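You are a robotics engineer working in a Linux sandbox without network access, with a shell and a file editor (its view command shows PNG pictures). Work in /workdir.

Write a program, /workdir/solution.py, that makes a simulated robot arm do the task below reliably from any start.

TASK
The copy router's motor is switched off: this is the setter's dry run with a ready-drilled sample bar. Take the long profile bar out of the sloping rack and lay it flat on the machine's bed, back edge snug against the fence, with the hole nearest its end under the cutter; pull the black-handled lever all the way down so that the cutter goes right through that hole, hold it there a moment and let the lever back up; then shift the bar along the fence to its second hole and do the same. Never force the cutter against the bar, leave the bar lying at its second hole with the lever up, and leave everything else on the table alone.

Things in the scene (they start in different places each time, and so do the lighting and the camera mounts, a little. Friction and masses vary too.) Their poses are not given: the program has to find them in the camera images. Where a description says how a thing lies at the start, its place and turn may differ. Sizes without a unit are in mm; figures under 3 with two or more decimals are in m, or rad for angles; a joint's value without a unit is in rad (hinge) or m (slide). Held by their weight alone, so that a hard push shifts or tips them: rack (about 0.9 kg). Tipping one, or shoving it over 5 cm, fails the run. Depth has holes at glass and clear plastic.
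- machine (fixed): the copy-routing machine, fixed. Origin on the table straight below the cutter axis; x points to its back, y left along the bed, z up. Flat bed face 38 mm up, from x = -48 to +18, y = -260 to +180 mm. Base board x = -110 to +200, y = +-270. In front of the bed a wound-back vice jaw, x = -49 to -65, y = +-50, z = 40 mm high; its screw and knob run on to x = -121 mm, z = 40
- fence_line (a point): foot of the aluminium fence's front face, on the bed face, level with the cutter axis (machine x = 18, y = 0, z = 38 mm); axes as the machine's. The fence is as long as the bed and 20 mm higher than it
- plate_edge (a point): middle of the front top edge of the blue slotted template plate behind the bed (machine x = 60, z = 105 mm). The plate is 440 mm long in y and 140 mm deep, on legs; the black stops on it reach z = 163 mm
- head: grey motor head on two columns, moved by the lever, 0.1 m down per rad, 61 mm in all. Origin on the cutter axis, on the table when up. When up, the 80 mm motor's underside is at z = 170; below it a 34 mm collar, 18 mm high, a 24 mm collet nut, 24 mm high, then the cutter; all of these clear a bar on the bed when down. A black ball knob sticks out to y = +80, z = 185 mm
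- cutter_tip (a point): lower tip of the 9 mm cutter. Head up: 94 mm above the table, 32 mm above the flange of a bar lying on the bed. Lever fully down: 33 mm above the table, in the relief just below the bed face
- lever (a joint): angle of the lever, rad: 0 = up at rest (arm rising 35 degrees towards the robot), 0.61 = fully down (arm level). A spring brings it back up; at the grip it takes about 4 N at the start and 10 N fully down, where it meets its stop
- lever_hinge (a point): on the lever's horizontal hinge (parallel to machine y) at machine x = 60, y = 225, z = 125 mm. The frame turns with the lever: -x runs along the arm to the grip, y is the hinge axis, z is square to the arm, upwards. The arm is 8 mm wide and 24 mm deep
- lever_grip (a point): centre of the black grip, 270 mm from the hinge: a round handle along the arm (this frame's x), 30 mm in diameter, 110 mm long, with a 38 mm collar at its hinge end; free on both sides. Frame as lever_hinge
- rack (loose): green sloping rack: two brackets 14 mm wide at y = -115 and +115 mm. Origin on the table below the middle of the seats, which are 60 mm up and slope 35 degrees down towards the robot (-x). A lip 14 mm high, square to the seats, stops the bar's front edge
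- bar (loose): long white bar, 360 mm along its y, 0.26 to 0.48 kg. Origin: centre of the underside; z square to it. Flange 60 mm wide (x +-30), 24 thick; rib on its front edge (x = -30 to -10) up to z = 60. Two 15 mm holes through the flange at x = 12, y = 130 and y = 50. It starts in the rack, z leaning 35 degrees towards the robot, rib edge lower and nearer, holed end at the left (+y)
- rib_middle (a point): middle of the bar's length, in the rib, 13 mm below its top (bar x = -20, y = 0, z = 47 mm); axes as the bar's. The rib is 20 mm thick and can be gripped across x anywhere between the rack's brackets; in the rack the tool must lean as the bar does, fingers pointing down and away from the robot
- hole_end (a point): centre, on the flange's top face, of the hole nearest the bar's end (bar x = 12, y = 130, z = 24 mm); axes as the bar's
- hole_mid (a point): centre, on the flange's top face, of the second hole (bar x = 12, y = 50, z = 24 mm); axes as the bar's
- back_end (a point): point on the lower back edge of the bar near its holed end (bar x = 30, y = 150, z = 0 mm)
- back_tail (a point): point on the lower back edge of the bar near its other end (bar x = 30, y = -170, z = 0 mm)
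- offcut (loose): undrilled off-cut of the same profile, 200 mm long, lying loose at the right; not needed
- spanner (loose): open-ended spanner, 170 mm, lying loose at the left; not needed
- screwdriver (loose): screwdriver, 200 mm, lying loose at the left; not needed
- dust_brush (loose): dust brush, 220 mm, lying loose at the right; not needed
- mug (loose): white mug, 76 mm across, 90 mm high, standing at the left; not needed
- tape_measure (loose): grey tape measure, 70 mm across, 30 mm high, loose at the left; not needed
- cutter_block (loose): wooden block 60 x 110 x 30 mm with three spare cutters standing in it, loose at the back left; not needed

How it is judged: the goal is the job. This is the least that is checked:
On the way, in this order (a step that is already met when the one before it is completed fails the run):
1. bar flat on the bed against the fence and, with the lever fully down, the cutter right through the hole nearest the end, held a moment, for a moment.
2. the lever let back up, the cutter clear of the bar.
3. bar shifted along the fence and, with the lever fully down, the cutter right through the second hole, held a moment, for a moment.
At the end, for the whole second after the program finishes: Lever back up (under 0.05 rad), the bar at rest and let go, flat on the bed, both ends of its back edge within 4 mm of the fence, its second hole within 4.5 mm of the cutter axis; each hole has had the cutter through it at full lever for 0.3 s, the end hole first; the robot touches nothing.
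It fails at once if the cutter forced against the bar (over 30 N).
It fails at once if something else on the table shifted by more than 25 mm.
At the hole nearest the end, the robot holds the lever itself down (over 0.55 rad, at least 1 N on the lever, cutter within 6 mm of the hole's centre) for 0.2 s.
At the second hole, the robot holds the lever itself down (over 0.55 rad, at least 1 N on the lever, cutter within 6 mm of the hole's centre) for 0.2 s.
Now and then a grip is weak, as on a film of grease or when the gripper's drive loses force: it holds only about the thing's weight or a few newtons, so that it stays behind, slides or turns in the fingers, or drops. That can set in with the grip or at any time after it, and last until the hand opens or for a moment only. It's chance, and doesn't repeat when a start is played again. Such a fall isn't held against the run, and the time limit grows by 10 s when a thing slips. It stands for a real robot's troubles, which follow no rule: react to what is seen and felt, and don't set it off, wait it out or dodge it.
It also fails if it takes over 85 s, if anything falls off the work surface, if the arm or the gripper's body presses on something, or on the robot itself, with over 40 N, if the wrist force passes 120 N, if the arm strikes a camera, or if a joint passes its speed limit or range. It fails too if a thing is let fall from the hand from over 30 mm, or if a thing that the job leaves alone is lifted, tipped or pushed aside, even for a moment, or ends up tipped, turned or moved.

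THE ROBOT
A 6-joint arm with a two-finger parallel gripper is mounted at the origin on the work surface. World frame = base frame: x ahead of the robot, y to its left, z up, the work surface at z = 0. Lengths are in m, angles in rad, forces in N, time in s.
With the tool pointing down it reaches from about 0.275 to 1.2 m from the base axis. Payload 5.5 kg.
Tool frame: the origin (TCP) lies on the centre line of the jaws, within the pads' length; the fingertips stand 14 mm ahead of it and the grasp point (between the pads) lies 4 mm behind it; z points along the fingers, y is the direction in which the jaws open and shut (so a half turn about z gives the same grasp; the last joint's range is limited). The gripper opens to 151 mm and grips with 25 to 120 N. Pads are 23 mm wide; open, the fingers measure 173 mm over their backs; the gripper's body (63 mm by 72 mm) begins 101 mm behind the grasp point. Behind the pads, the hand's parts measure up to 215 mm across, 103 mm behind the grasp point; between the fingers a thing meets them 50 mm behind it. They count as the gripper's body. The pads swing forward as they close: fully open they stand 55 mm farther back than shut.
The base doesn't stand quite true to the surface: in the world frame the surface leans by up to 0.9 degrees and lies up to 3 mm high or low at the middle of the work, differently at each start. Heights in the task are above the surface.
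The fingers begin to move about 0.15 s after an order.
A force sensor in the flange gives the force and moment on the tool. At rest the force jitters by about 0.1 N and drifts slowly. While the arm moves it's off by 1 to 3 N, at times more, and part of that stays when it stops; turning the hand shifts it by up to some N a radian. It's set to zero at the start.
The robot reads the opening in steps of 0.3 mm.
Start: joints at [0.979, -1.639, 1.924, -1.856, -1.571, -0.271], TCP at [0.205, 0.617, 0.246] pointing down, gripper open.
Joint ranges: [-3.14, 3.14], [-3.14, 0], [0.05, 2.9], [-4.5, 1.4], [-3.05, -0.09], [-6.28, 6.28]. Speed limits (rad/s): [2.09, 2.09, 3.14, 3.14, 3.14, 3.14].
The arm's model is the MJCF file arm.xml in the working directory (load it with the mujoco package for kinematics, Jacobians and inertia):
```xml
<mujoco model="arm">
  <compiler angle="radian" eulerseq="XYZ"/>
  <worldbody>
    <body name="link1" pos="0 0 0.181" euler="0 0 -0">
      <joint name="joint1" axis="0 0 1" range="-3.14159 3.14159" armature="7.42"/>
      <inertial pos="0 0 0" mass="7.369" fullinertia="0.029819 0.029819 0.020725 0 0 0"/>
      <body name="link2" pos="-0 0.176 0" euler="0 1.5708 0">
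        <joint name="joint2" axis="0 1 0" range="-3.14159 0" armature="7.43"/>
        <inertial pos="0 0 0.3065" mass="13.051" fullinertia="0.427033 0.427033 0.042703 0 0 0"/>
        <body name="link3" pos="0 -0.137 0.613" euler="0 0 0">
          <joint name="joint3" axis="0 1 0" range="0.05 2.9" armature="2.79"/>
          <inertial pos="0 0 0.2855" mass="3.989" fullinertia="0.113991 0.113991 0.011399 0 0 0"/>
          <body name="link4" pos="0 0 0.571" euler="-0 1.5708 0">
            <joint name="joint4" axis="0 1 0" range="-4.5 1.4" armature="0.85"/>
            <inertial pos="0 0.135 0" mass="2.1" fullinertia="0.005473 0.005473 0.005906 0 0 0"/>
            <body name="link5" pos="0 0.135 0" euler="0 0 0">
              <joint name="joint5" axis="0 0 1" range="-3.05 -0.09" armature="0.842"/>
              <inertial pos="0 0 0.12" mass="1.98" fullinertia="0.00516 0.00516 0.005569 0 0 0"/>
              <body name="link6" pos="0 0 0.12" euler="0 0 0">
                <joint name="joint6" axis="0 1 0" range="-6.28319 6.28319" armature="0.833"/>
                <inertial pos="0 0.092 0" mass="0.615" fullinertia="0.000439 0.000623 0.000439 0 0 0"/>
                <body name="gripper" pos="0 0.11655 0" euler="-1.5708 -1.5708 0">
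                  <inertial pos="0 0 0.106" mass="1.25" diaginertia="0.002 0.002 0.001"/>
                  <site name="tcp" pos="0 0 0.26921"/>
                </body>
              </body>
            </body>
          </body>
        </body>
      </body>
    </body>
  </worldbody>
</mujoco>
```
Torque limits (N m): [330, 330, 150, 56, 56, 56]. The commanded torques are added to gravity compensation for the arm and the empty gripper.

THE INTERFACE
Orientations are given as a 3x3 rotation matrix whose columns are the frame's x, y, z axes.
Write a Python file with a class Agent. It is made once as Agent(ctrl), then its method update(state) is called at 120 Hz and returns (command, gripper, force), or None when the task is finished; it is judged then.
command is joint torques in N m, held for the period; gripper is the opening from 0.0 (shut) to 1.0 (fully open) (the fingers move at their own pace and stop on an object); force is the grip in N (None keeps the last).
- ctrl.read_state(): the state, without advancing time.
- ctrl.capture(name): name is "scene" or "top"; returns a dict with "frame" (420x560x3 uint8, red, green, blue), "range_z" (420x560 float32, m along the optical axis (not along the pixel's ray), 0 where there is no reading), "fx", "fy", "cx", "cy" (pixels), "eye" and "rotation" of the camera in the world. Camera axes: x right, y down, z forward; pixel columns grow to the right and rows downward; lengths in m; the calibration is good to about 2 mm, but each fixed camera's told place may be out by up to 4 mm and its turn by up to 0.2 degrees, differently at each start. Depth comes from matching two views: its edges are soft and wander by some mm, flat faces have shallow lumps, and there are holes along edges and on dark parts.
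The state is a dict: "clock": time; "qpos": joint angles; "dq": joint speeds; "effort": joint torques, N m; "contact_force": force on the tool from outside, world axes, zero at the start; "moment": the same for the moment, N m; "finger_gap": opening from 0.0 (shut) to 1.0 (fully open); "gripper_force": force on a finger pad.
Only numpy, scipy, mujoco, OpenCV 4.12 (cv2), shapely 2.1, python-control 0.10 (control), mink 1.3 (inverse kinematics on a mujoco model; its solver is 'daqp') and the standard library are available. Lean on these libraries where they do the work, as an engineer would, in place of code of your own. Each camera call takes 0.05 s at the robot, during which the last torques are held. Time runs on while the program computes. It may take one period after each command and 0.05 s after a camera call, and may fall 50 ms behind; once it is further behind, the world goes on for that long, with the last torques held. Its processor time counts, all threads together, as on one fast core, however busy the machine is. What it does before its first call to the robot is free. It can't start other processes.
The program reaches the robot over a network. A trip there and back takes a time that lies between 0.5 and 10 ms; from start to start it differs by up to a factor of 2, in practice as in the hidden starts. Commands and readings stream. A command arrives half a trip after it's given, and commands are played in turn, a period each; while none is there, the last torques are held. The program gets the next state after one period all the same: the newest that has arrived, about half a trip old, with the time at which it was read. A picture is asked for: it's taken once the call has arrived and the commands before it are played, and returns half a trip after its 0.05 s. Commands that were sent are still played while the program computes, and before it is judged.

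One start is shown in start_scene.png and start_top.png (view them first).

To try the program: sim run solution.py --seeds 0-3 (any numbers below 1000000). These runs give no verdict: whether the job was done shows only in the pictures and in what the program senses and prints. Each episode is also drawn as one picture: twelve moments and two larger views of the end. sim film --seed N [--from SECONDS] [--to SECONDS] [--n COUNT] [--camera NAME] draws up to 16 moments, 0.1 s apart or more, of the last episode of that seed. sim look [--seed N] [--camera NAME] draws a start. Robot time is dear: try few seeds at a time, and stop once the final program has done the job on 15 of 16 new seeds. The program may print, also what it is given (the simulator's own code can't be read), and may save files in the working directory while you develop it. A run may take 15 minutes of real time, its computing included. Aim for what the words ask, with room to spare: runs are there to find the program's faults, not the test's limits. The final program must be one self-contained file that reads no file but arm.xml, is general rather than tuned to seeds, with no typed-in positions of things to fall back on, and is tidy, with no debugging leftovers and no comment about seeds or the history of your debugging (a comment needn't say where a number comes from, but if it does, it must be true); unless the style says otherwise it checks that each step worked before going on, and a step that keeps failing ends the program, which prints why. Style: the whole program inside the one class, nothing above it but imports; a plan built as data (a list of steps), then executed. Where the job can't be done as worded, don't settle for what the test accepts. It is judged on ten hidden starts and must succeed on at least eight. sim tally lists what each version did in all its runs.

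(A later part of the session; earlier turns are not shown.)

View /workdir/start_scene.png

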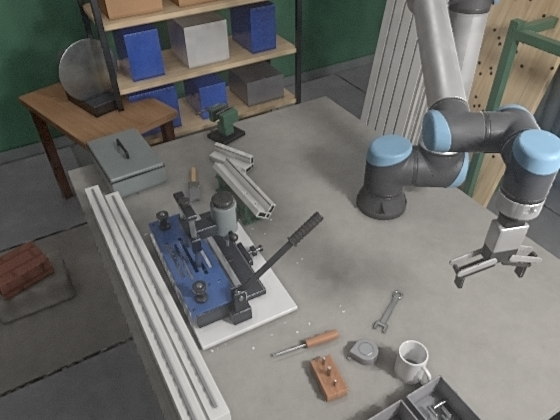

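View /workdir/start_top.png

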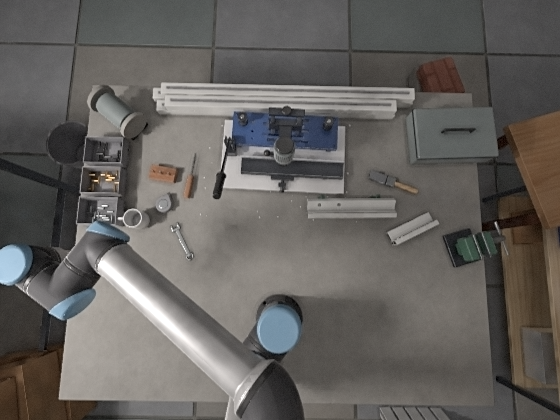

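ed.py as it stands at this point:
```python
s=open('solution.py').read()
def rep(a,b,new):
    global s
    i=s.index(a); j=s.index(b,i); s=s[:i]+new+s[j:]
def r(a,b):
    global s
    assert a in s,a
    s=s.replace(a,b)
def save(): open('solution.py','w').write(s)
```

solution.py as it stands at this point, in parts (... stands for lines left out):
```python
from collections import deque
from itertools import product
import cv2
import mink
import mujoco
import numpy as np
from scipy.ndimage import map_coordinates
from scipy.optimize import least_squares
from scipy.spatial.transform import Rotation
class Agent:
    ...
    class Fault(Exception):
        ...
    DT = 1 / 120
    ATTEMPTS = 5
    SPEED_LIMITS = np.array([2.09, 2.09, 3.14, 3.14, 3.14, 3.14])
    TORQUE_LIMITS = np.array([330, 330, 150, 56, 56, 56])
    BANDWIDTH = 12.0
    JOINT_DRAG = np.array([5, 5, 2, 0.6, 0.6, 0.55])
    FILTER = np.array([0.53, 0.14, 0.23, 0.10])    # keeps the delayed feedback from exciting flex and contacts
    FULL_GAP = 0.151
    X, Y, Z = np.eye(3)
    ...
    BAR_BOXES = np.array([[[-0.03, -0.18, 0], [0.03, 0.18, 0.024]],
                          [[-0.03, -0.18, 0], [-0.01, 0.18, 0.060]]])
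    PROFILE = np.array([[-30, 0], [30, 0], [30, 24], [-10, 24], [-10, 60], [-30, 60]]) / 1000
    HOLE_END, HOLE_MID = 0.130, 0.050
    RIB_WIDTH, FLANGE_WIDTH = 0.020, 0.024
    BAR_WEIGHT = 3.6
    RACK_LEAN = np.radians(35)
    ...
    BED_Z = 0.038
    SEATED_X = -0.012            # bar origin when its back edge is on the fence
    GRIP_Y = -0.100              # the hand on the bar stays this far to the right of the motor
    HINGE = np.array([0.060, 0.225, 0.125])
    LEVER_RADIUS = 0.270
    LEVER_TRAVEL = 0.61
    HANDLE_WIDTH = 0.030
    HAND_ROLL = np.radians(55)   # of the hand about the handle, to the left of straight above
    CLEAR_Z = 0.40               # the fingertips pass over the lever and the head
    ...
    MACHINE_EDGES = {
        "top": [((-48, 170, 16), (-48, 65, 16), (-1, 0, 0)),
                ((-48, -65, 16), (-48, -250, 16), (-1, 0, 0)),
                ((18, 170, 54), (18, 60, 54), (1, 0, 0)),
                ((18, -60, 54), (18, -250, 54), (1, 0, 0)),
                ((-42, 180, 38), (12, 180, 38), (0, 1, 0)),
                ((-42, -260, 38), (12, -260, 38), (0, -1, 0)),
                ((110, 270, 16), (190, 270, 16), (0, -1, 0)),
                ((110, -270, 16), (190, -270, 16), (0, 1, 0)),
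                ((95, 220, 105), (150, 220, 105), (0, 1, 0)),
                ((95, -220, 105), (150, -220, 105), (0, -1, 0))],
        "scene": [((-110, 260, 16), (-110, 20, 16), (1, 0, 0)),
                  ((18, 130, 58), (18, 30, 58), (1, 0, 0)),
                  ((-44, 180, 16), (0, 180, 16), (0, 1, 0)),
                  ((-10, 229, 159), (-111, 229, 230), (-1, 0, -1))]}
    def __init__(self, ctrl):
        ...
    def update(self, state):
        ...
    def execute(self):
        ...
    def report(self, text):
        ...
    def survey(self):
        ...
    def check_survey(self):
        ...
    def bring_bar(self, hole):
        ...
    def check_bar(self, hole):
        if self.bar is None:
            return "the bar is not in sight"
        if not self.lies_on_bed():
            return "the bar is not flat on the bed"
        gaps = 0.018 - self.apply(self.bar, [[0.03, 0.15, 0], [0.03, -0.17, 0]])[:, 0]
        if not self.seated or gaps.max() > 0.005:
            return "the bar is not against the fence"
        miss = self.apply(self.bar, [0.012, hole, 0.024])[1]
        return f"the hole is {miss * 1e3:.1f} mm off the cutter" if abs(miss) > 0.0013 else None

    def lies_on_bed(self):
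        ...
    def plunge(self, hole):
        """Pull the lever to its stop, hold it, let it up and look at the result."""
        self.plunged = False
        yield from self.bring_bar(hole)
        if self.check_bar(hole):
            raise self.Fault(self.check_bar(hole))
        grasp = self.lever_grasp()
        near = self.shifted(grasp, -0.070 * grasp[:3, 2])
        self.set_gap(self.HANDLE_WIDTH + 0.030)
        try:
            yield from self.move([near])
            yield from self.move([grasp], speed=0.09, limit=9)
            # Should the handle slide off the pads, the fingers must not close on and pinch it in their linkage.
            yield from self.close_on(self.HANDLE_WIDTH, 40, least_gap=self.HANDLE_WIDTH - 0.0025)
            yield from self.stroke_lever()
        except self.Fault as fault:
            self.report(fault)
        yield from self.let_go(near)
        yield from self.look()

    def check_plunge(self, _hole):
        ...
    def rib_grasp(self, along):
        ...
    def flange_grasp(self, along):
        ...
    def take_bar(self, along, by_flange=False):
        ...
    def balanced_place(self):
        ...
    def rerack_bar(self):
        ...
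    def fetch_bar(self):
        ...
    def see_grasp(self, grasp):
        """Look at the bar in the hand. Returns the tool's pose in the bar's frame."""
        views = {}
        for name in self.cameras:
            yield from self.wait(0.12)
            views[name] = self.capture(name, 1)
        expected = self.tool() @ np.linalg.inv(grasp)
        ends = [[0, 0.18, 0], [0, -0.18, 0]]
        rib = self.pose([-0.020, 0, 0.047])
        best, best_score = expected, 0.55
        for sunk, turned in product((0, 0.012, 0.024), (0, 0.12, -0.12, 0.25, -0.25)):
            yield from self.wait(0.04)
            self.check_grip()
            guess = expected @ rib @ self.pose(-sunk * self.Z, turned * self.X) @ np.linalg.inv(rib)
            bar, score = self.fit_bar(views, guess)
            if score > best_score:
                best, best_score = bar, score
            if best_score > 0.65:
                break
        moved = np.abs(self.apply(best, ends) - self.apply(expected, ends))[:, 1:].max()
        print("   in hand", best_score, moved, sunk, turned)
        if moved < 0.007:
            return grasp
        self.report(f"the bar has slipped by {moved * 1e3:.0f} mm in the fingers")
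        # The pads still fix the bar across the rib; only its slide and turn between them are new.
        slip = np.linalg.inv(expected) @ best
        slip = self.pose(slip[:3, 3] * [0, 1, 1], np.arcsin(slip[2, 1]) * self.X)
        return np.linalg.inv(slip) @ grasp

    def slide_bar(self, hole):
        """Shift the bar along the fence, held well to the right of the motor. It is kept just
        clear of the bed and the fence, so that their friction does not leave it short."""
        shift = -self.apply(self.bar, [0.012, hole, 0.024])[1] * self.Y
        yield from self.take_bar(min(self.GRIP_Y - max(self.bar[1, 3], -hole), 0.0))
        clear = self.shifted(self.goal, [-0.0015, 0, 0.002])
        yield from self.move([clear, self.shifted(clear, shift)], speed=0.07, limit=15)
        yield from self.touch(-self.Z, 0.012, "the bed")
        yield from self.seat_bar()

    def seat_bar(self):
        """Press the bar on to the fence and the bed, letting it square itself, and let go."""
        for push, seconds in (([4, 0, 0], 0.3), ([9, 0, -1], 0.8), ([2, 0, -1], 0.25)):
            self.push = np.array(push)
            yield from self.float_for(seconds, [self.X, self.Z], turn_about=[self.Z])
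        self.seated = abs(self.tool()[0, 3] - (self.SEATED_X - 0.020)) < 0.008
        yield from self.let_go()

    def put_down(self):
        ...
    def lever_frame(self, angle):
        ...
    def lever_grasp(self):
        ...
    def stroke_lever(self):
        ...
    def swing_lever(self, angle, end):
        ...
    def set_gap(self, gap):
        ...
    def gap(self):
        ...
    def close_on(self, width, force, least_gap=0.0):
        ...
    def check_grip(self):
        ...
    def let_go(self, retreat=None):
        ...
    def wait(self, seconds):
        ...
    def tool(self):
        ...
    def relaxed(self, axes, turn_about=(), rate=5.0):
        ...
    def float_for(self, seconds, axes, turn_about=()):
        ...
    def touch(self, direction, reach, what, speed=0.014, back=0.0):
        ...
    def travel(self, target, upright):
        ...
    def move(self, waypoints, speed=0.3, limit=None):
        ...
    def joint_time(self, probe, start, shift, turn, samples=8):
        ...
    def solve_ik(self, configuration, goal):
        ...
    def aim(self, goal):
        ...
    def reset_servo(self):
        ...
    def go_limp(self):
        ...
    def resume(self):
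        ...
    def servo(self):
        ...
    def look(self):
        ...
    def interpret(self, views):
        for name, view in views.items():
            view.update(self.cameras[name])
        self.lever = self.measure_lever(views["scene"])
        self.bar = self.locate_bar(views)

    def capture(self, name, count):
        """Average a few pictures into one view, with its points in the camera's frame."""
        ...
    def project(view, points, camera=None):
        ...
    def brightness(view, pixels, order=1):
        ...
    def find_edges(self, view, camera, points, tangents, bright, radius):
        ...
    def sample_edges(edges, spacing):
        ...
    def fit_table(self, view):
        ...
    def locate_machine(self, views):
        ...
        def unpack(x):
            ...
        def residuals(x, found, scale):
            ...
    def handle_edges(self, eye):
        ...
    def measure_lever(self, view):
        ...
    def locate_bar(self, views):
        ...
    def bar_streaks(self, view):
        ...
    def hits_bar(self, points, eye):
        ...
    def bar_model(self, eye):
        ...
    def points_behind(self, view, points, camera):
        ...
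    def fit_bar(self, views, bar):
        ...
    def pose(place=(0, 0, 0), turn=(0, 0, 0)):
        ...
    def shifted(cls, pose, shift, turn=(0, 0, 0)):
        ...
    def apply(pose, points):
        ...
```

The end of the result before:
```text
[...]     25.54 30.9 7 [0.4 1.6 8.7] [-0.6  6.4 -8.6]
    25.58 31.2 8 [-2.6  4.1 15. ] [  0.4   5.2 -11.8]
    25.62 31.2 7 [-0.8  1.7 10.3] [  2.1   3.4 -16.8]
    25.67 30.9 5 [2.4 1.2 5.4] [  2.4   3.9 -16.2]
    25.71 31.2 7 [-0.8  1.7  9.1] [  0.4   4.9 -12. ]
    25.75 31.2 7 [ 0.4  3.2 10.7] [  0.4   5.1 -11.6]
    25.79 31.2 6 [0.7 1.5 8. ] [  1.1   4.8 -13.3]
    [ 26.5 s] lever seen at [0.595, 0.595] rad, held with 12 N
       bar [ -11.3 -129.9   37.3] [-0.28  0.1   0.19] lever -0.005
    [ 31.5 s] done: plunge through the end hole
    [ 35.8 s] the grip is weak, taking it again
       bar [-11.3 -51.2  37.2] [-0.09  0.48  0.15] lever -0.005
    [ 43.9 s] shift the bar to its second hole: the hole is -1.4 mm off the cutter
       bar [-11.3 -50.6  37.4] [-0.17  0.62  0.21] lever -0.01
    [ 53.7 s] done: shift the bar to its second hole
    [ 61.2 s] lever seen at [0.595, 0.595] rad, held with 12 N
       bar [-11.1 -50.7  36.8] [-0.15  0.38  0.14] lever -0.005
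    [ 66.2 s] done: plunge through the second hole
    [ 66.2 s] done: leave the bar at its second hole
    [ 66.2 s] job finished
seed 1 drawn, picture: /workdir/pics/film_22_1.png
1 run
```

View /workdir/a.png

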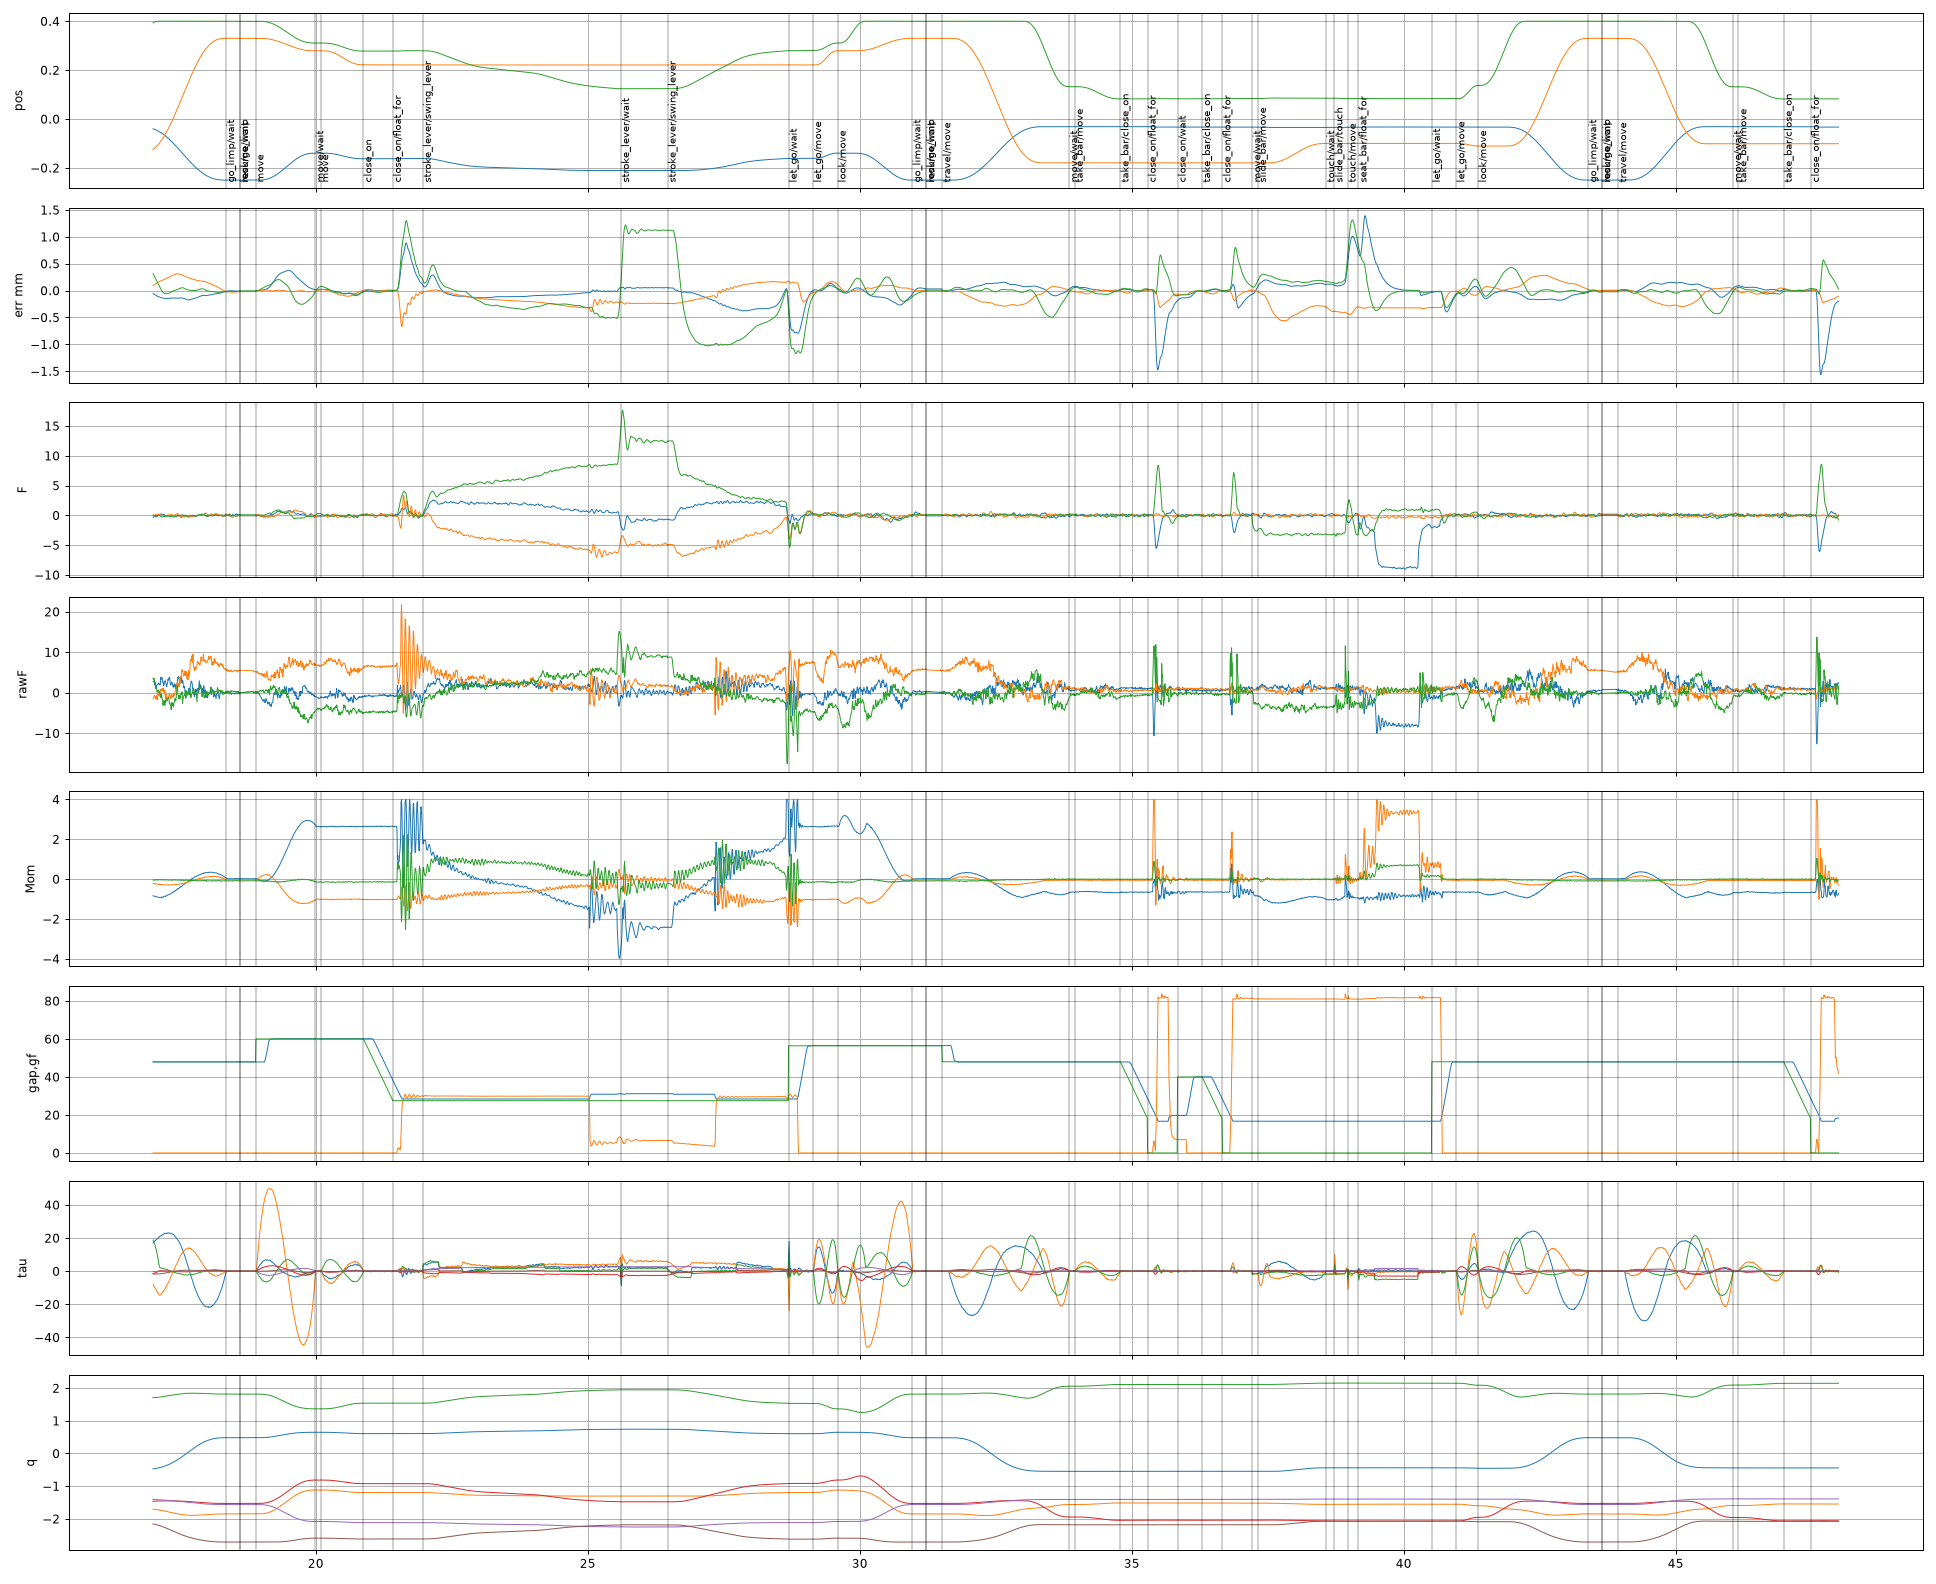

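```bash
cd /workdir; python - <<'E'
import pickle,glob,numpy as np
for f in glob.glob('data/r_*'):
    try: L=pickle.load(open(f,'rb'))['log']
    except Exception: continue
    s=np.zeros(3); o=[]; ref=None
    for i,l in enumerate(L):
        s=s+.3*(l['contact_force']-s)
        if i and L[i-1]['nm'].endswith('move/wait') and l['nm'].endswith('move'): ref=s.copy(); o.append([l['nm'][-14:-5],0])
        if not l['nm'].endswith('move'): ref=None
        if ref is not None: o[-1][1]=max(o[-1][1],round(float(np.linalg.norm(s-ref)),1))
    print(o)
from ed import *
r("""        print("   in hand", best_score, moved, sunk, turned)
""","")
r("if moved < 0.007:","if moved < 0.008:")
r("least_gap=self.HANDLE_WIDTH - 0.0025","least_gap=self.HANDLE_WIDTH - 0.003")
r("abs(miss) > 0.0013","abs(miss) > 0.0015")
r("(self.SEATED_X - 0.020)) < 0.008","(self.SEATED_X - 0.020)) < 0.009")
r("""        clear = self.shifted(self.goal, [-0.0015, 0, 0.002])
""","""        wanted_y = self.tool()[1, 3] + shift[1]
        clear = self.shifted(self.goal, [-0.0015, 0, 0.002])
""")
r("""speed=0.07, limit=15)
""","""speed=0.07, limit=15)
        yield from self.wait(0.1)
        yield from self.move([self.shifted(self.goal, (wanted_y - self.tool()[1, 3]) * self.Y)])
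""")
r("""        self.bar = self.locate_bar(views)
""","""        self.bar = self.locate_bar(views)
        place = None if self.bar is None else np.round(self.bar[:3, 3] * 1e3, 1)
        self.report(f"seen: bar at {place} mm, lever at {self.lever} rad")
""")
save()
E
sed -n 60,420p solution.py
```

```text
[['/take_bar', 2.0], ['fetch_bar', 3.9], ['fetch_bar', 2.6], ['', 2.0], ['/take_bar', 1.6], ['slide_bar', 2.1], ['/take_bar', 2.1], ['slide_bar', 1.8], ['', 2.1]]
[['/take_bar', 1.7], ['fetch_bar', 6.0], ['fetch_bar', 2.6]]
[['/take_bar', 2.4], ['fetch_bar', 2.9], ['fetch_bar', 2.7], ['', 2.5], ['/take_bar', 2.1], ['slide_bar', 2.4], ['/take_bar', 1.4], ['slide_bar', 2.5], ['', 2.0]]
[['/take_bar', 1.7], ['fetch_bar', 2.4], ['fetch_bar', 2.5], ['', 1.9], ['/take_bar', 2.2], ['slide_bar', 1.9], ['', 2.5]]
                ((-42, -260, 38), (12, -260, 38), (0, -1, 0)),
                ((110, 270, 16), (190, 270, 16), (0, -1, 0)),
                ((110, -270, 16), (190, -270, 16), (0, 1, 0)),
                ((95, 220, 105), (150, 220, 105), (0, 1, 0)),
                ((95, -220, 105), (150, -220, 105), (0, -1, 0))],
        "scene": [((-110, 260, 16), (-110, 20, 16), (1, 0, 0)),
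                  ((18, 130, 58), (18, 30, 58), (1, 0, 0)),
                  ((-44, 180, 16), (0, 180, 16), (0, 1, 0)),
                  ((-10, 229, 159), (-111, 229, 230), (-1, 0, -1))]}

    def __init__(self, ctrl):
        self.ctrl = ctrl
        self.model = mujoco.MjModel.from_xml_path("arm.xml")
        self.model.opt.gravity[:] = 0
        self.data = mujoco.MjData(self.model)
        self.reference = mink.Configuration(self.model)
        self.task = mink.FrameTask("tcp", "site", position_cost=1.0, orientation_cost=0.5)
        self.limits = [mink.ConfigurationLimit(self.model, min_distance_from_limits=0.02)]

        self.machine = np.eye(4)     # machine frame in the world
        self.cameras = {}            # refined camera poses and depth scales
        self.bar = None              # pose of the bar when last seen
        self.racked = None           # pose of the bar in its rack
        self.lever = None            # angle of the lever when last seen
        self.seated = False          # the bar was felt against the fence when it was last let go
        self.plunged = False
        self.opening, self.grip_force = 1.0, 60.0
        self.holding = None          # width of the thing in the hand
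        self.sensed = np.zeros(3)    # smoothed reading of the force sensor
        self.state = ctrl.read_state()
        self.reset_servo()

        self.plan = [
            ("find the machine and the bar", self.survey, self.check_survey, ()),
            ("lay the end hole under the cutter", self.bring_bar, self.check_bar, (self.HOLE_END,)),
            ("plunge through the end hole", self.plunge, self.check_plunge, (self.HOLE_END,)),
            ("shift the bar to its second hole", self.bring_bar, self.check_bar, (self.HOLE_MID,)),
            ("plunge through the second hole", self.plunge, self.check_plunge, (self.HOLE_MID,)),
            ("leave the bar at its second hole", self.bring_bar, self.check_bar, (self.HOLE_MID,)),
        ]
        self.program = self.execute()

    # ------------------------------------------------------------------ running the plan

    def update(self, state):
        self.state = state
        self.sensed += 0.3 * (state["contact_force"] - self.sensed)
        self.data.qpos[:], self.data.qvel[:] = state["qpos"], state["dq"]
        mujoco.mj_forward(self.model, self.data)
        try:
            next(self.program)
        except StopIteration:
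            return None
        return self.servo(), self.opening, self.grip_force

    def execute(self):
        for name, action, check, args in self.plan:
            for _ in range(self.ATTEMPTS):
                try:
                    yield from action(*args)
                    problem = check(*args)
                except self.Fault as fault:
                    problem = str(fault)
                if not problem:
                    self.report(f"done: {name}")
                    break
                self.report(f"{name}: {problem}")
            else:
                self.report(f"giving up, could not {name}: {problem}")
                return
        self.report("job finished")

    def report(self, text):
        print(f"[{self.state['clock']:5.1f} s] {text}")

    # ------------------------------------------------------------------ steps and their checks

    def survey(self):
        yield from self.go_limp()
        views = {name: self.capture(name, 3) for name in self.MACHINE_EDGES}
        self.locate_machine(views)
        self.interpret(views)
        self.racked = self.bar
        yield from self.resume()

    def check_survey(self):
        return "the bar is not in sight" if self.bar is None else None

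    def bring_bar(self, hole):
        """Slide, fetch or right the bar, whichever it needs, and look at the result."""
        if not self.check_bar(hole):
            return
        try:
            if self.bar is None:
                pass
            elif self.lies_on_bed():
                yield from self.slide_bar(hole)
            elif self.bar[2, 2] > np.cos(0.9):
                yield from self.fetch_bar()
            elif self.bar[2, 0] > np.cos(0.7):
                yield from self.rerack_bar()
            else:
                self.report("the bar lies with neither its rib nor its flange upwards")
        except self.Fault as fault:
            self.report(fault)
            yield from self.put_down()
        yield from self.look()

    def check_bar(self, hole):
        if self.bar is None:
            return "the bar is not in sight"
        if not self.lies_on_bed():
            return "the bar is not flat on the bed"
        gaps = 0.018 - self.apply(self.bar, [[0.03, 0.15, 0], [0.03, -0.17, 0]])[:, 0]
        if not self.seated or gaps.max() > 0.005:
            return "the bar is not against the fence"
        miss = self.apply(self.bar, [0.012, hole, 0.024])[1]
        return f"the hole is {miss * 1e3:.1f} mm off the cutter" if abs(miss) > 0.0015 else None

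    def lies_on_bed(self):
        offset = self.bar[:3, 3] - [self.SEATED_X, -0.09, self.BED_Z]
        turn = Rotation.from_matrix(self.bar[:3, :3]).as_rotvec()
        return np.all(np.abs(offset) < [0.008, 0.13, 0.005]) and np.all(np.abs(turn) < [0.03, 0.12, 0.04])

    def plunge(self, hole):
        """Pull the lever to its stop, hold it, let it up and look at the result."""
        self.plunged = False
        yield from self.bring_bar(hole)
        if self.check_bar(hole):
            raise self.Fault(self.check_bar(hole))
        grasp = self.lever_grasp()
        near = self.shifted(grasp, -0.070 * grasp[:3, 2])
        self.set_gap(self.HANDLE_WIDTH + 0.030)
        try:
            yield from self.move([near])
            yield from self.move([grasp], speed=0.09, limit=9)
            # Should the handle slide off the pads, the fingers must not close on and pinch it in their linkage.
            yield from self.close_on(self.HANDLE_WIDTH, 40, least_gap=self.HANDLE_WIDTH - 0.003)
            yield from self.stroke_lever()
        except self.Fault as fault:
            self.report(fault)
        yield from self.let_go(near)
        yield from self.look()

    def check_plunge(self, _hole):
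        if not self.plunged:
            return "the lever was not held fully down"
        if self.lever is None or self.lever > 0.04:
            return "the lever is not back up"
        return None

    # ------------------------------------------------------------------ handling the bar

    def rib_grasp(self, along):
        """Tool pose in the bar's frame. It tilts towards the bar's tail, which keeps the
        wrist away from the robot's base at the rack and from the motor at the bed."""
        down = self.pose(turn=np.pi * (self.X + self.Y) / np.sqrt(2))
        return self.pose([-0.020, along, 0.049], 0.2 * self.X) @ down @ self.pose(0.004 * self.Z)

    def flange_grasp(self, along):
        """Tool pose in the bar's frame for taking the flange by its back edge."""
        return self.pose([0.018, along, 0.012], np.pi / 2 * self.Y) @ self.pose([0.020, 0, -0.049]) @ self.rib_grasp(0.0)

    def take_bar(self, along, by_flange=False):
        """Grip the bar at the given place along it. Returns the tool's pose in the bar's frame."""
        if by_flange:
            grasp, outward, width = self.flange_grasp(along), self.bar[:3, 0], self.FLANGE_WIDTH
        else:
            grasp, outward, width = self.rib_grasp(along), self.bar[:3, 2], self.RIB_WIDTH
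        self.seated = False
        self.set_gap(width + 0.028)
        yield from self.travel(self.shifted(self.bar @ grasp, 0.050 * outward), self.rib_grasp(along))
        yield from self.move([self.bar @ grasp], speed=0.06, limit=9)
        yield from self.close_on(width, 80)
        self.push = self.BAR_WEIGHT * self.Z
        return np.linalg.inv(self.bar) @ self.goal

    def balanced_place(self):
        """Where to grip along the bar: its middle, unless that is too near the motor."""
        x, y, _ = self.bar[:3, 3]
        return min(self.GRIP_Y - y, 0.0) if x > -0.13 else 0.0

    def rerack_bar(self):
        """Put a bar that has fallen on its front face back in the rack, rib upwards."""
        grasp = yield from self.take_bar(self.balanced_place(), by_flange=True)
        lifted = self.shifted(self.goal, self.Z * max(0.135 - self.bar[2, 3], 0.03))
        above, near = [self.racked @ self.pose(offset) @ grasp for offset in ([0.035, 0, 0.050], [0.007, 0, 0.010])]
        yield from self.move([lifted, above, near], speed=0.12, limit=18)
        yield from self.touch(-self.racked[:3, 2], 0.022, "the rack")
        yield from self.let_go()

    def fetch_bar(self):
        """Carry the bar to the front of the bed, pass it under the cutter and seat it."""
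        x, _, z = self.bar[:3, 3]
        grasp = yield from self.take_bar(self.balanced_place())
        over_front = self.pose([-0.055, -self.HOLE_END, 0.100])
        low_front = self.pose([-0.040, -self.HOLE_END, self.BED_Z + 0.016])
        by_fence = self.pose([self.SEATED_X - 0.007, -self.HOLE_END, self.BED_Z + 0.009])
        if x > -0.055:      # already under the head, where there is little room to lift it
            yield from self.move([self.shifted(self.goal, 0.008 * self.Z), by_fence @ grasp], speed=0.05, limit=12)
        else:
            lifted = self.shifted(self.goal, self.Z * max(0.105 - z, 0.04))
            yield from self.move([lifted, over_front @ grasp], speed=0.14, limit=18)
            grasp = yield from self.see_grasp(grasp)
            yield from self.move([low_front @ grasp, by_fence @ grasp], speed=0.10, limit=12)
        yield from self.touch(self.X, 0.022, "the fence", back=0.0015)
        yield from self.touch(-self.Z, 0.022, "the bed")
        yield from self.seat_bar()

    def see_grasp(self, grasp):
        """Look at the bar in the hand. Returns the tool's pose in the bar's frame."""
        views = {}
        for name in self.cameras:
            yield from self.wait(0.12)
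            views[name] = self.capture(name, 1)
        expected = self.tool() @ np.linalg.inv(grasp)
        ends = [[0, 0.18, 0], [0, -0.18, 0]]
        rib = self.pose([-0.020, 0, 0.047])
        best, best_score = expected, 0.55
        for sunk, turned in product((0, 0.012, 0.024), (0, 0.12, -0.12, 0.25, -0.25)):
            yield from self.wait(0.04)
            self.check_grip()
            guess = expected @ rib @ self.pose(-sunk * self.Z, turned * self.X) @ np.linalg.inv(rib)
            bar, score = self.fit_bar(views, guess)
            if score > best_score:
                best, best_score = bar, score
            if best_score > 0.65:
                break
        moved = np.abs(self.apply(best, ends) - self.apply(expected, ends))[:, 1:].max()
        if moved < 0.008:
            return grasp
        self.report(f"the bar has slipped by {moved * 1e3:.0f} mm in the fingers")
        # The pads still fix the bar across the rib; only its slide and turn between them are new.
        slip = np.linalg.inv(expected) @ best
        slip = self.pose(slip[:3, 3] * [0, 1, 1], np.arcsin(slip[2, 1]) * self.X)
        return np.linalg.inv(slip) @ grasp

    def slide_bar(self, hole):
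        """Shift the bar along the fence, held well to the right of the motor. It is kept just
        clear of the bed and the fence, so that their friction does not leave it short."""
        shift = -self.apply(self.bar, [0.012, hole, 0.024])[1] * self.Y
        yield from self.take_bar(min(self.GRIP_Y - max(self.bar[1, 3], -hole), 0.0))
        wanted_y = self.tool()[1, 3] + shift[1]
        clear = self.shifted(self.goal, [-0.0015, 0, 0.002])
        yield from self.move([clear, self.shifted(clear, shift)], speed=0.07, limit=15)
        yield from self.wait(0.1)
        yield from self.move([self.shifted(self.goal, (wanted_y - self.tool()[1, 3]) * self.Y)])
        yield from self.touch(-self.Z, 0.012, "the bed")
        yield from self.seat_bar()

    def seat_bar(self):
        """Press the bar on to the fence and the bed, letting it square itself, and let go."""
        for push, seconds in (([4, 0, 0], 0.3), ([9, 0, -1], 0.8), ([2, 0, -1], 0.25)):
            self.push = np.array(push)
            yield from self.float_for(seconds, [self.X, self.Z], turn_about=[self.Z])
        self.seated = abs(self.tool()[0, 3] - (self.SEATED_X - 0.020)) < 0.009
        yield from self.let_go()

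    def put_down(self):
        """After a fault, lower a bar that is still in the hand on to whatever is below it."""
        if self.holding:
            self.holding = None
            yield from self.float_for(0.3, [self.X, self.Y])
            try:
                yield from self.touch(-self.Z, self.goal[2, 3] - 0.025, "a support", speed=0.03)
            except self.Fault as fault:
                self.report(fault)
            self.push = -self.Z
            yield from self.float_for(0.5, [self.Z])
        yield from self.let_go()

    # ------------------------------------------------------------------ working the lever

    def lever_frame(self, angle):
        return self.pose(self.HINGE, (self.LEVER_TRAVEL - angle) * self.Y)

    def lever_grasp(self):
        """Tool pose on the raised handle. The hand is rolled so that one pad lies over the handle:
        the spring then bears on that pad instead of driving the handle into the palm."""
        handle = self.lever_frame(0.0) @ self.pose(-self.LEVER_RADIUS * self.X, -self.HAND_ROLL * self.X)
        return handle @ self.pose(-0.004 * self.Z, np.pi * self.Y)

    def stroke_lever(self):
        """Go down until the load steps up above the spring's, which must be at the stop."""
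        angle, blocked = yield from self.swing_lever(0.0, self.LEVER_TRAVEL + 0.07)
        if not blocked:
            self.report("the handle slipped in the fingers")
        elif angle < self.LEVER_TRAVEL - 0.06:
            self.report(f"the lever was blocked at {angle:.2f} rad")
            self.seated = False
        else:
            seen = []
            for pause in (0.2, 0.6):
                yield from self.wait(pause)
                seen.append(self.measure_lever(self.capture("scene", 1)))
            self.plunged = None not in seen and min(seen) > self.LEVER_TRAVEL - 0.035
            self.report(f"lever seen at {seen} rad, held with {-self.effort[2]:.0f} N")
        yield from self.swing_lever(angle, -0.03)

    def swing_lever(self, angle, end):
        """Lead the handle round its hinge, giving way along the arm.
        Returns the angle reached and whether the lever refused to go further."""
        downwards = end > angle
        rate, usual = 0.0, 0.0
        while (end - angle) * (1 if downwards else -1) > 0:
            frame = self.lever_frame(angle)
            spring = np.interp(angle, [-0.01, 0.02, self.LEVER_TRAVEL], [0, 4, 10])
            self.push = spring * (0.8 * self.Y / np.tan(self.HAND_ROLL) - frame[:3, 2])    # nearly square to the pad
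            load = -self.effort @ frame[:3, 2]
            if downwards:
                if abs(self.gap() - self.holding) > 0.005 or self.state["gripper_force"] < 1:
                    break
                excess = load - spring
                if angle > 0.1 and (excess - usual > 4 or excess > 7):
                    return angle, True
                usual += (excess - usual) * self.DT / (1.0 if angle > 0.15 else 0.05)
                # Slowly where the cutter enters the hole and where the stop is due.
                wanted = np.interp(angle, [0.20, 0.30, 0.36, 0.41, 0.48, 0.59], [0.35, 0.09, 0.09, 0.25, 0.25, 0.07])
            else:
                if load < -2:
                    return angle, True
                wanted = -np.interp(angle, [0.02, 0.16], [0.08, 0.45])
            rate += np.clip(wanted - rate, -1.2 * self.DT, 1.2 * self.DT)
            angle += rate * self.DT
            self.aim(self.lever_frame(angle) @ np.linalg.inv(frame) @ self.relaxed([frame[:3, 0]]))
            yield
        return angle, False

    # ------------------------------------------------------------------ gripper

    def set_gap(self, gap):
        self.opening = min(gap / self.FULL_GAP, 1.0)

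    def gap(self):
        return self.state["finger_gap"] * self.FULL_GAP

    def close_on(self, width, force, least_gap=0.0):
        """Close the fingers, letting the hand centre itself on the thing between them.
        A grip that feels weak is taken again."""
        self.grip_force = force
        axes = self.goal[:3, 1:3].T
        for attempt in range(3):
            if attempt:
                self.report("the grip is weak, taking it again")
                self.set_gap(width + 0.020)
                yield from self.wait(0.45)
            for gap in np.arange(self.gap(), width - 0.002, -0.06 * self.DT):
                self.set_gap(gap)
                self.aim(self.relaxed(axes))
                yield
            self.set_gap(least_gap)
            yield from self.float_for(0.55, axes)
            if abs(self.gap() - width) > 0.006:
                raise self.Fault(f"the fingers closed to {self.gap() * 1e3:.0f} mm, not {width * 1e3:.0f} mm")
            if self.state["gripper_force"] > 0.5 * force:
                self.holding = self.gap()
                return
        raise self.Fault("the fingers get no firm grip")

    def check_grip(self):
        if self.holding and self.gap() < self.holding - 0.005:
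```

```bash
cd /workdir; python - <<'E'
from ed import *
r("gaps.max() > 0.005","gaps.max() > 0.004")
r("""            if self.bar is None:
                pass
""","""            if self.bar is None:
                self.report("looking for the bar again")
""")
save()
E
sim run solution.py --seeds 100-107 | grep -v "done:\|drawn"
```

```text
seed 100: ran (56.53 s, 0.13 s of it while the program computed)
  peaks (forces smoothed over 0.04 s; joint_speed as a share of its limit): {'wrist_N': 16.39, 'joint_speed': 0.68}
  printed:
    [  0.3 s] seen: bar at [-160.7 -323.2   57.9] mm, lever at -0.005 rad
    [ 18.3 s] seen: bar at [ -12.9 -130.3   36.3] mm, lever at -0.01 rad
    [ 26.1 s] lever seen at [0.6, 0.6] rad, held with 12 N
    [ 30.9 s] seen: bar at [ -13.  -130.3   36.8] mm, lever at -0.01 rad
    [ 42.3 s] seen: bar at [-12.  -49.8  37.7] mm, lever at -0.01 rad
    [ 50.2 s] lever seen at [0.6, 0.595] rad, held with 12 N
    [ 54.9 s] seen: bar at [-12.  -49.7  37.9] mm, lever at -0.01 rad
    [ 55.2 s] job finished
seed 101: ran (56.07 s, 0.08 s of it while the program computed)
  peaks (forces smoothed over 0.04 s; joint_speed as a share of its limit): {'wrist_N': 17.91, 'joint_speed': 0.65}
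  printed:
    [  0.3 s] seen: bar at [-193.8 -130.1   58.4] mm, lever at -0.005 rad
    [ 18.1 s] seen: bar at [ -13.3 -129.7   38. ] mm, lever at -0.005 rad
    [ 25.8 s] lever seen at [0.605, 0.605] rad, held with 13 N
    [ 30.6 s] seen: bar at [ -13.1 -129.7   37.5] mm, lever at -0.01 rad
    [ 41.9 s] seen: bar at [-12.7 -50.5  37.1] mm, lever at -0.005 rad
    [ 49.7 s] lever seen at [0.6, 0.605] rad, held with 13 N
    [ 54.5 s] seen: bar at [-12.7 -50.5  37.2] mm, lever at -0.005 rad
    [ 54.8 s] job finished
seed 102: ran (57.49 s, 0.07 s of it while the program computed)
  peaks (forces smoothed over 0.04 s; joint_speed as a share of its limit): {'wrist_N': 18.36, 'joint_speed': 0.65}
  printed:
    [  0.3 s] seen: bar at [-193.3 -120.6   56.5] mm, lever at -0.005 rad
    [ 18.9 s] seen: bar at [ -13.  -129.6   36.4] mm, lever at -0.0 rad
    [ 26.8 s] lever seen at [0.605, 0.605] rad, held with 14 N
    [ 31.6 s] seen: bar at [ -13.  -129.7   36.2] mm, lever at -0.005 rad
    [ 43.3 s] seen: bar at [-11.9 -50.7  37.7] mm, lever at -0.005 rad
    [ 51.1 s] lever seen at [0.595, 0.605] rad, held with 14 N
    [ 55.9 s] seen: bar at [-11.9 -50.7  37.4] mm, lever at -0.005 rad
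    [ 56.2 s] job finished
seed 103: ran (68.49 s, 0.07 s of it while the program computed)
  peaks (forces smoothed over 0.04 s; joint_speed as a share of its limit): {'wrist_N': 19.39, 'joint_speed': 0.69}
  printed:
    [  0.3 s] seen: bar at [-177.7 -182.8   58. ] mm, lever at -0.005 rad
    [ 18.5 s] seen: bar at [ -11.8 -128.2   37.7] mm, lever at -0.005 rad
    [ 18.8 s] lay the end hole under the cutter: the hole is 2.0 mm off the cutter
    [ 29.5 s] seen: bar at [ -12.  -130.1   38.6] mm, lever at -0.005 rad
    [ 37.3 s] lever seen at [0.595, 0.595] rad, held with 14 N
    [ 42.1 s] seen: bar at [ -12.  -130.1   38.2] mm, lever at -0.005 rad
    [ 54.2 s] seen: bar at [-11.7 -49.8  38. ] mm, lever at -0.005 rad
    [ 62.1 s] lever seen at [0.595, 0.595] rad, held with 14 N
    [ 66.9 s] seen: bar at [-11.7 -49.9  38. ] mm, lever at -0.005 rad
    [ 67.2 s] job finished
seed 104: ran (56.09 s, 0.06 s of it while the program computed)
  peaks (forces smoothed over 0.04 s; joint_speed as a share of its limit): {'wrist_N': 16.56, 'joint_speed': 0.66}
  printed:
    [  0.3 s] seen: bar at [-194.5 -199.    58.6] mm, lever at -0.005 rad
    [ 17.9 s] seen: bar at [ -12.  -129.6   36.7] mm, lever at -0.005 rad
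    [ 25.8 s] lever seen at [0.6, 0.6] rad, held with 12 N
    [ 30.5 s] seen: bar at [ -12.1 -129.5   36.7] mm, lever at -0.005 rad
    [ 41.9 s] seen: bar at [-11.9 -50.7  36.7] mm, lever at -0.005 rad
    [ 49.7 s] lever seen at [0.6, 0.6] rad, held with 12 N
    [ 54.5 s] seen: bar at [-12.  -50.8  37. ] mm, lever at -0.005 rad
    [ 54.8 s] job finished
seed 105: ran (54.79 s, 0.06 s of it while the program computed)
  peaks (forces smoothed over 0.04 s; joint_speed as a share of its limit): {'wrist_N': 17.11, 'joint_speed': 0.66}
  printed:
    [  0.3 s] seen: bar at [-197.2 -273.8   51.2] mm, lever at -0.01 rad
    [ 16.9 s] seen: bar at [ -12.  -131.5   37.3] mm, lever at -0.01 rad
    [ 24.7 s] lever seen at [0.595, 0.595] rad, held with 13 N
    [ 29.4 s] seen: bar at [ -12.1 -131.5   37.4] mm, lever at -0.01 rad
    [ 40.7 s] seen: bar at [-12.1 -51.1  37.8] mm, lever at -0.01 rad
    [ 48.5 s] lever seen at [0.595, 0.6] rad, held with 13 N
    [ 53.2 s] seen: bar at [-12.  -51.1  37.7] mm, lever at -0.01 rad
    [ 53.5 s] job finished
seed 106: ran (68.41 s, 0.07 s of it while the program computed)
  peaks (forces smoothed over 0.04 s; joint_speed as a share of its limit): {'wrist_N': 18.76, 'joint_speed': 0.67}
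  printed:
    [  0.3 s] seen: bar at [-186.5 -234.9   57.3] mm, lever at -0.005 rad
    [ 18.9 s] seen: bar at [ -11.2 -127.1   37.7] mm, lever at -0.01 rad
    [ 19.2 s] lay the end hole under the cutter: the hole is 3.1 mm off the cutter
    [ 29.7 s] seen: bar at [ -10.9 -129.4   37.7] mm, lever at -0.005 rad
    [ 37.6 s] lever seen at [0.595, 0.6] rad, held with 14 N
    [ 42.4 s] seen: bar at [ -10.8 -129.4   37.2] mm, lever at -0.005 rad
    [ 54.2 s] seen: bar at [-10.9 -50.7  37.2] mm, lever at -0.01 rad
    [ 62.0 s] lever seen at [0.595, 0.595] rad, held with 14 N
    [ 66.8 s] seen: bar at [-10.8 -50.8  37.3] mm, lever at -0.005 rad
    [ 67.1 s] job finished
seed 107: ran (65.96 s, 0.06 s of it while the program computed)
  peaks (forces smoothed over 0.04 s; joint_speed as a share of its limit): {'wrist_N': 18.46, 'joint_speed': 0.68}
  printed:
    [  0.3 s] seen: bar at [-187.6 -260.9   52.8] mm, lever at -0.005 rad
    [ 17.4 s] seen: bar at [ -16.8 -130.3   36.9] mm, lever at -0.005 rad
    [ 17.7 s] lay the end hole under the cutter: the bar is not against the fence
    [ 27.8 s] seen: bar at [ -12.2 -129.9   37. ] mm, lever at -0.005 rad
    [ 35.6 s] lever seen at [0.605, 0.605] rad, held with 14 N
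    [ 40.4 s] seen: bar at [ -12.2 -129.9   36.8] mm, lever at -0.005 rad
    [ 51.8 s] seen: bar at [-12.7 -50.2  37.7] mm, lever at -0.005 rad
    [ 59.6 s] lever seen at [0.605, 0.605] rad, held with 14 N
    [ 64.3 s] seen: bar at [-12.6 -50.2  37.1] mm, lever at -0.005 rad
    [ 64.7 s] job finished
8 run
```

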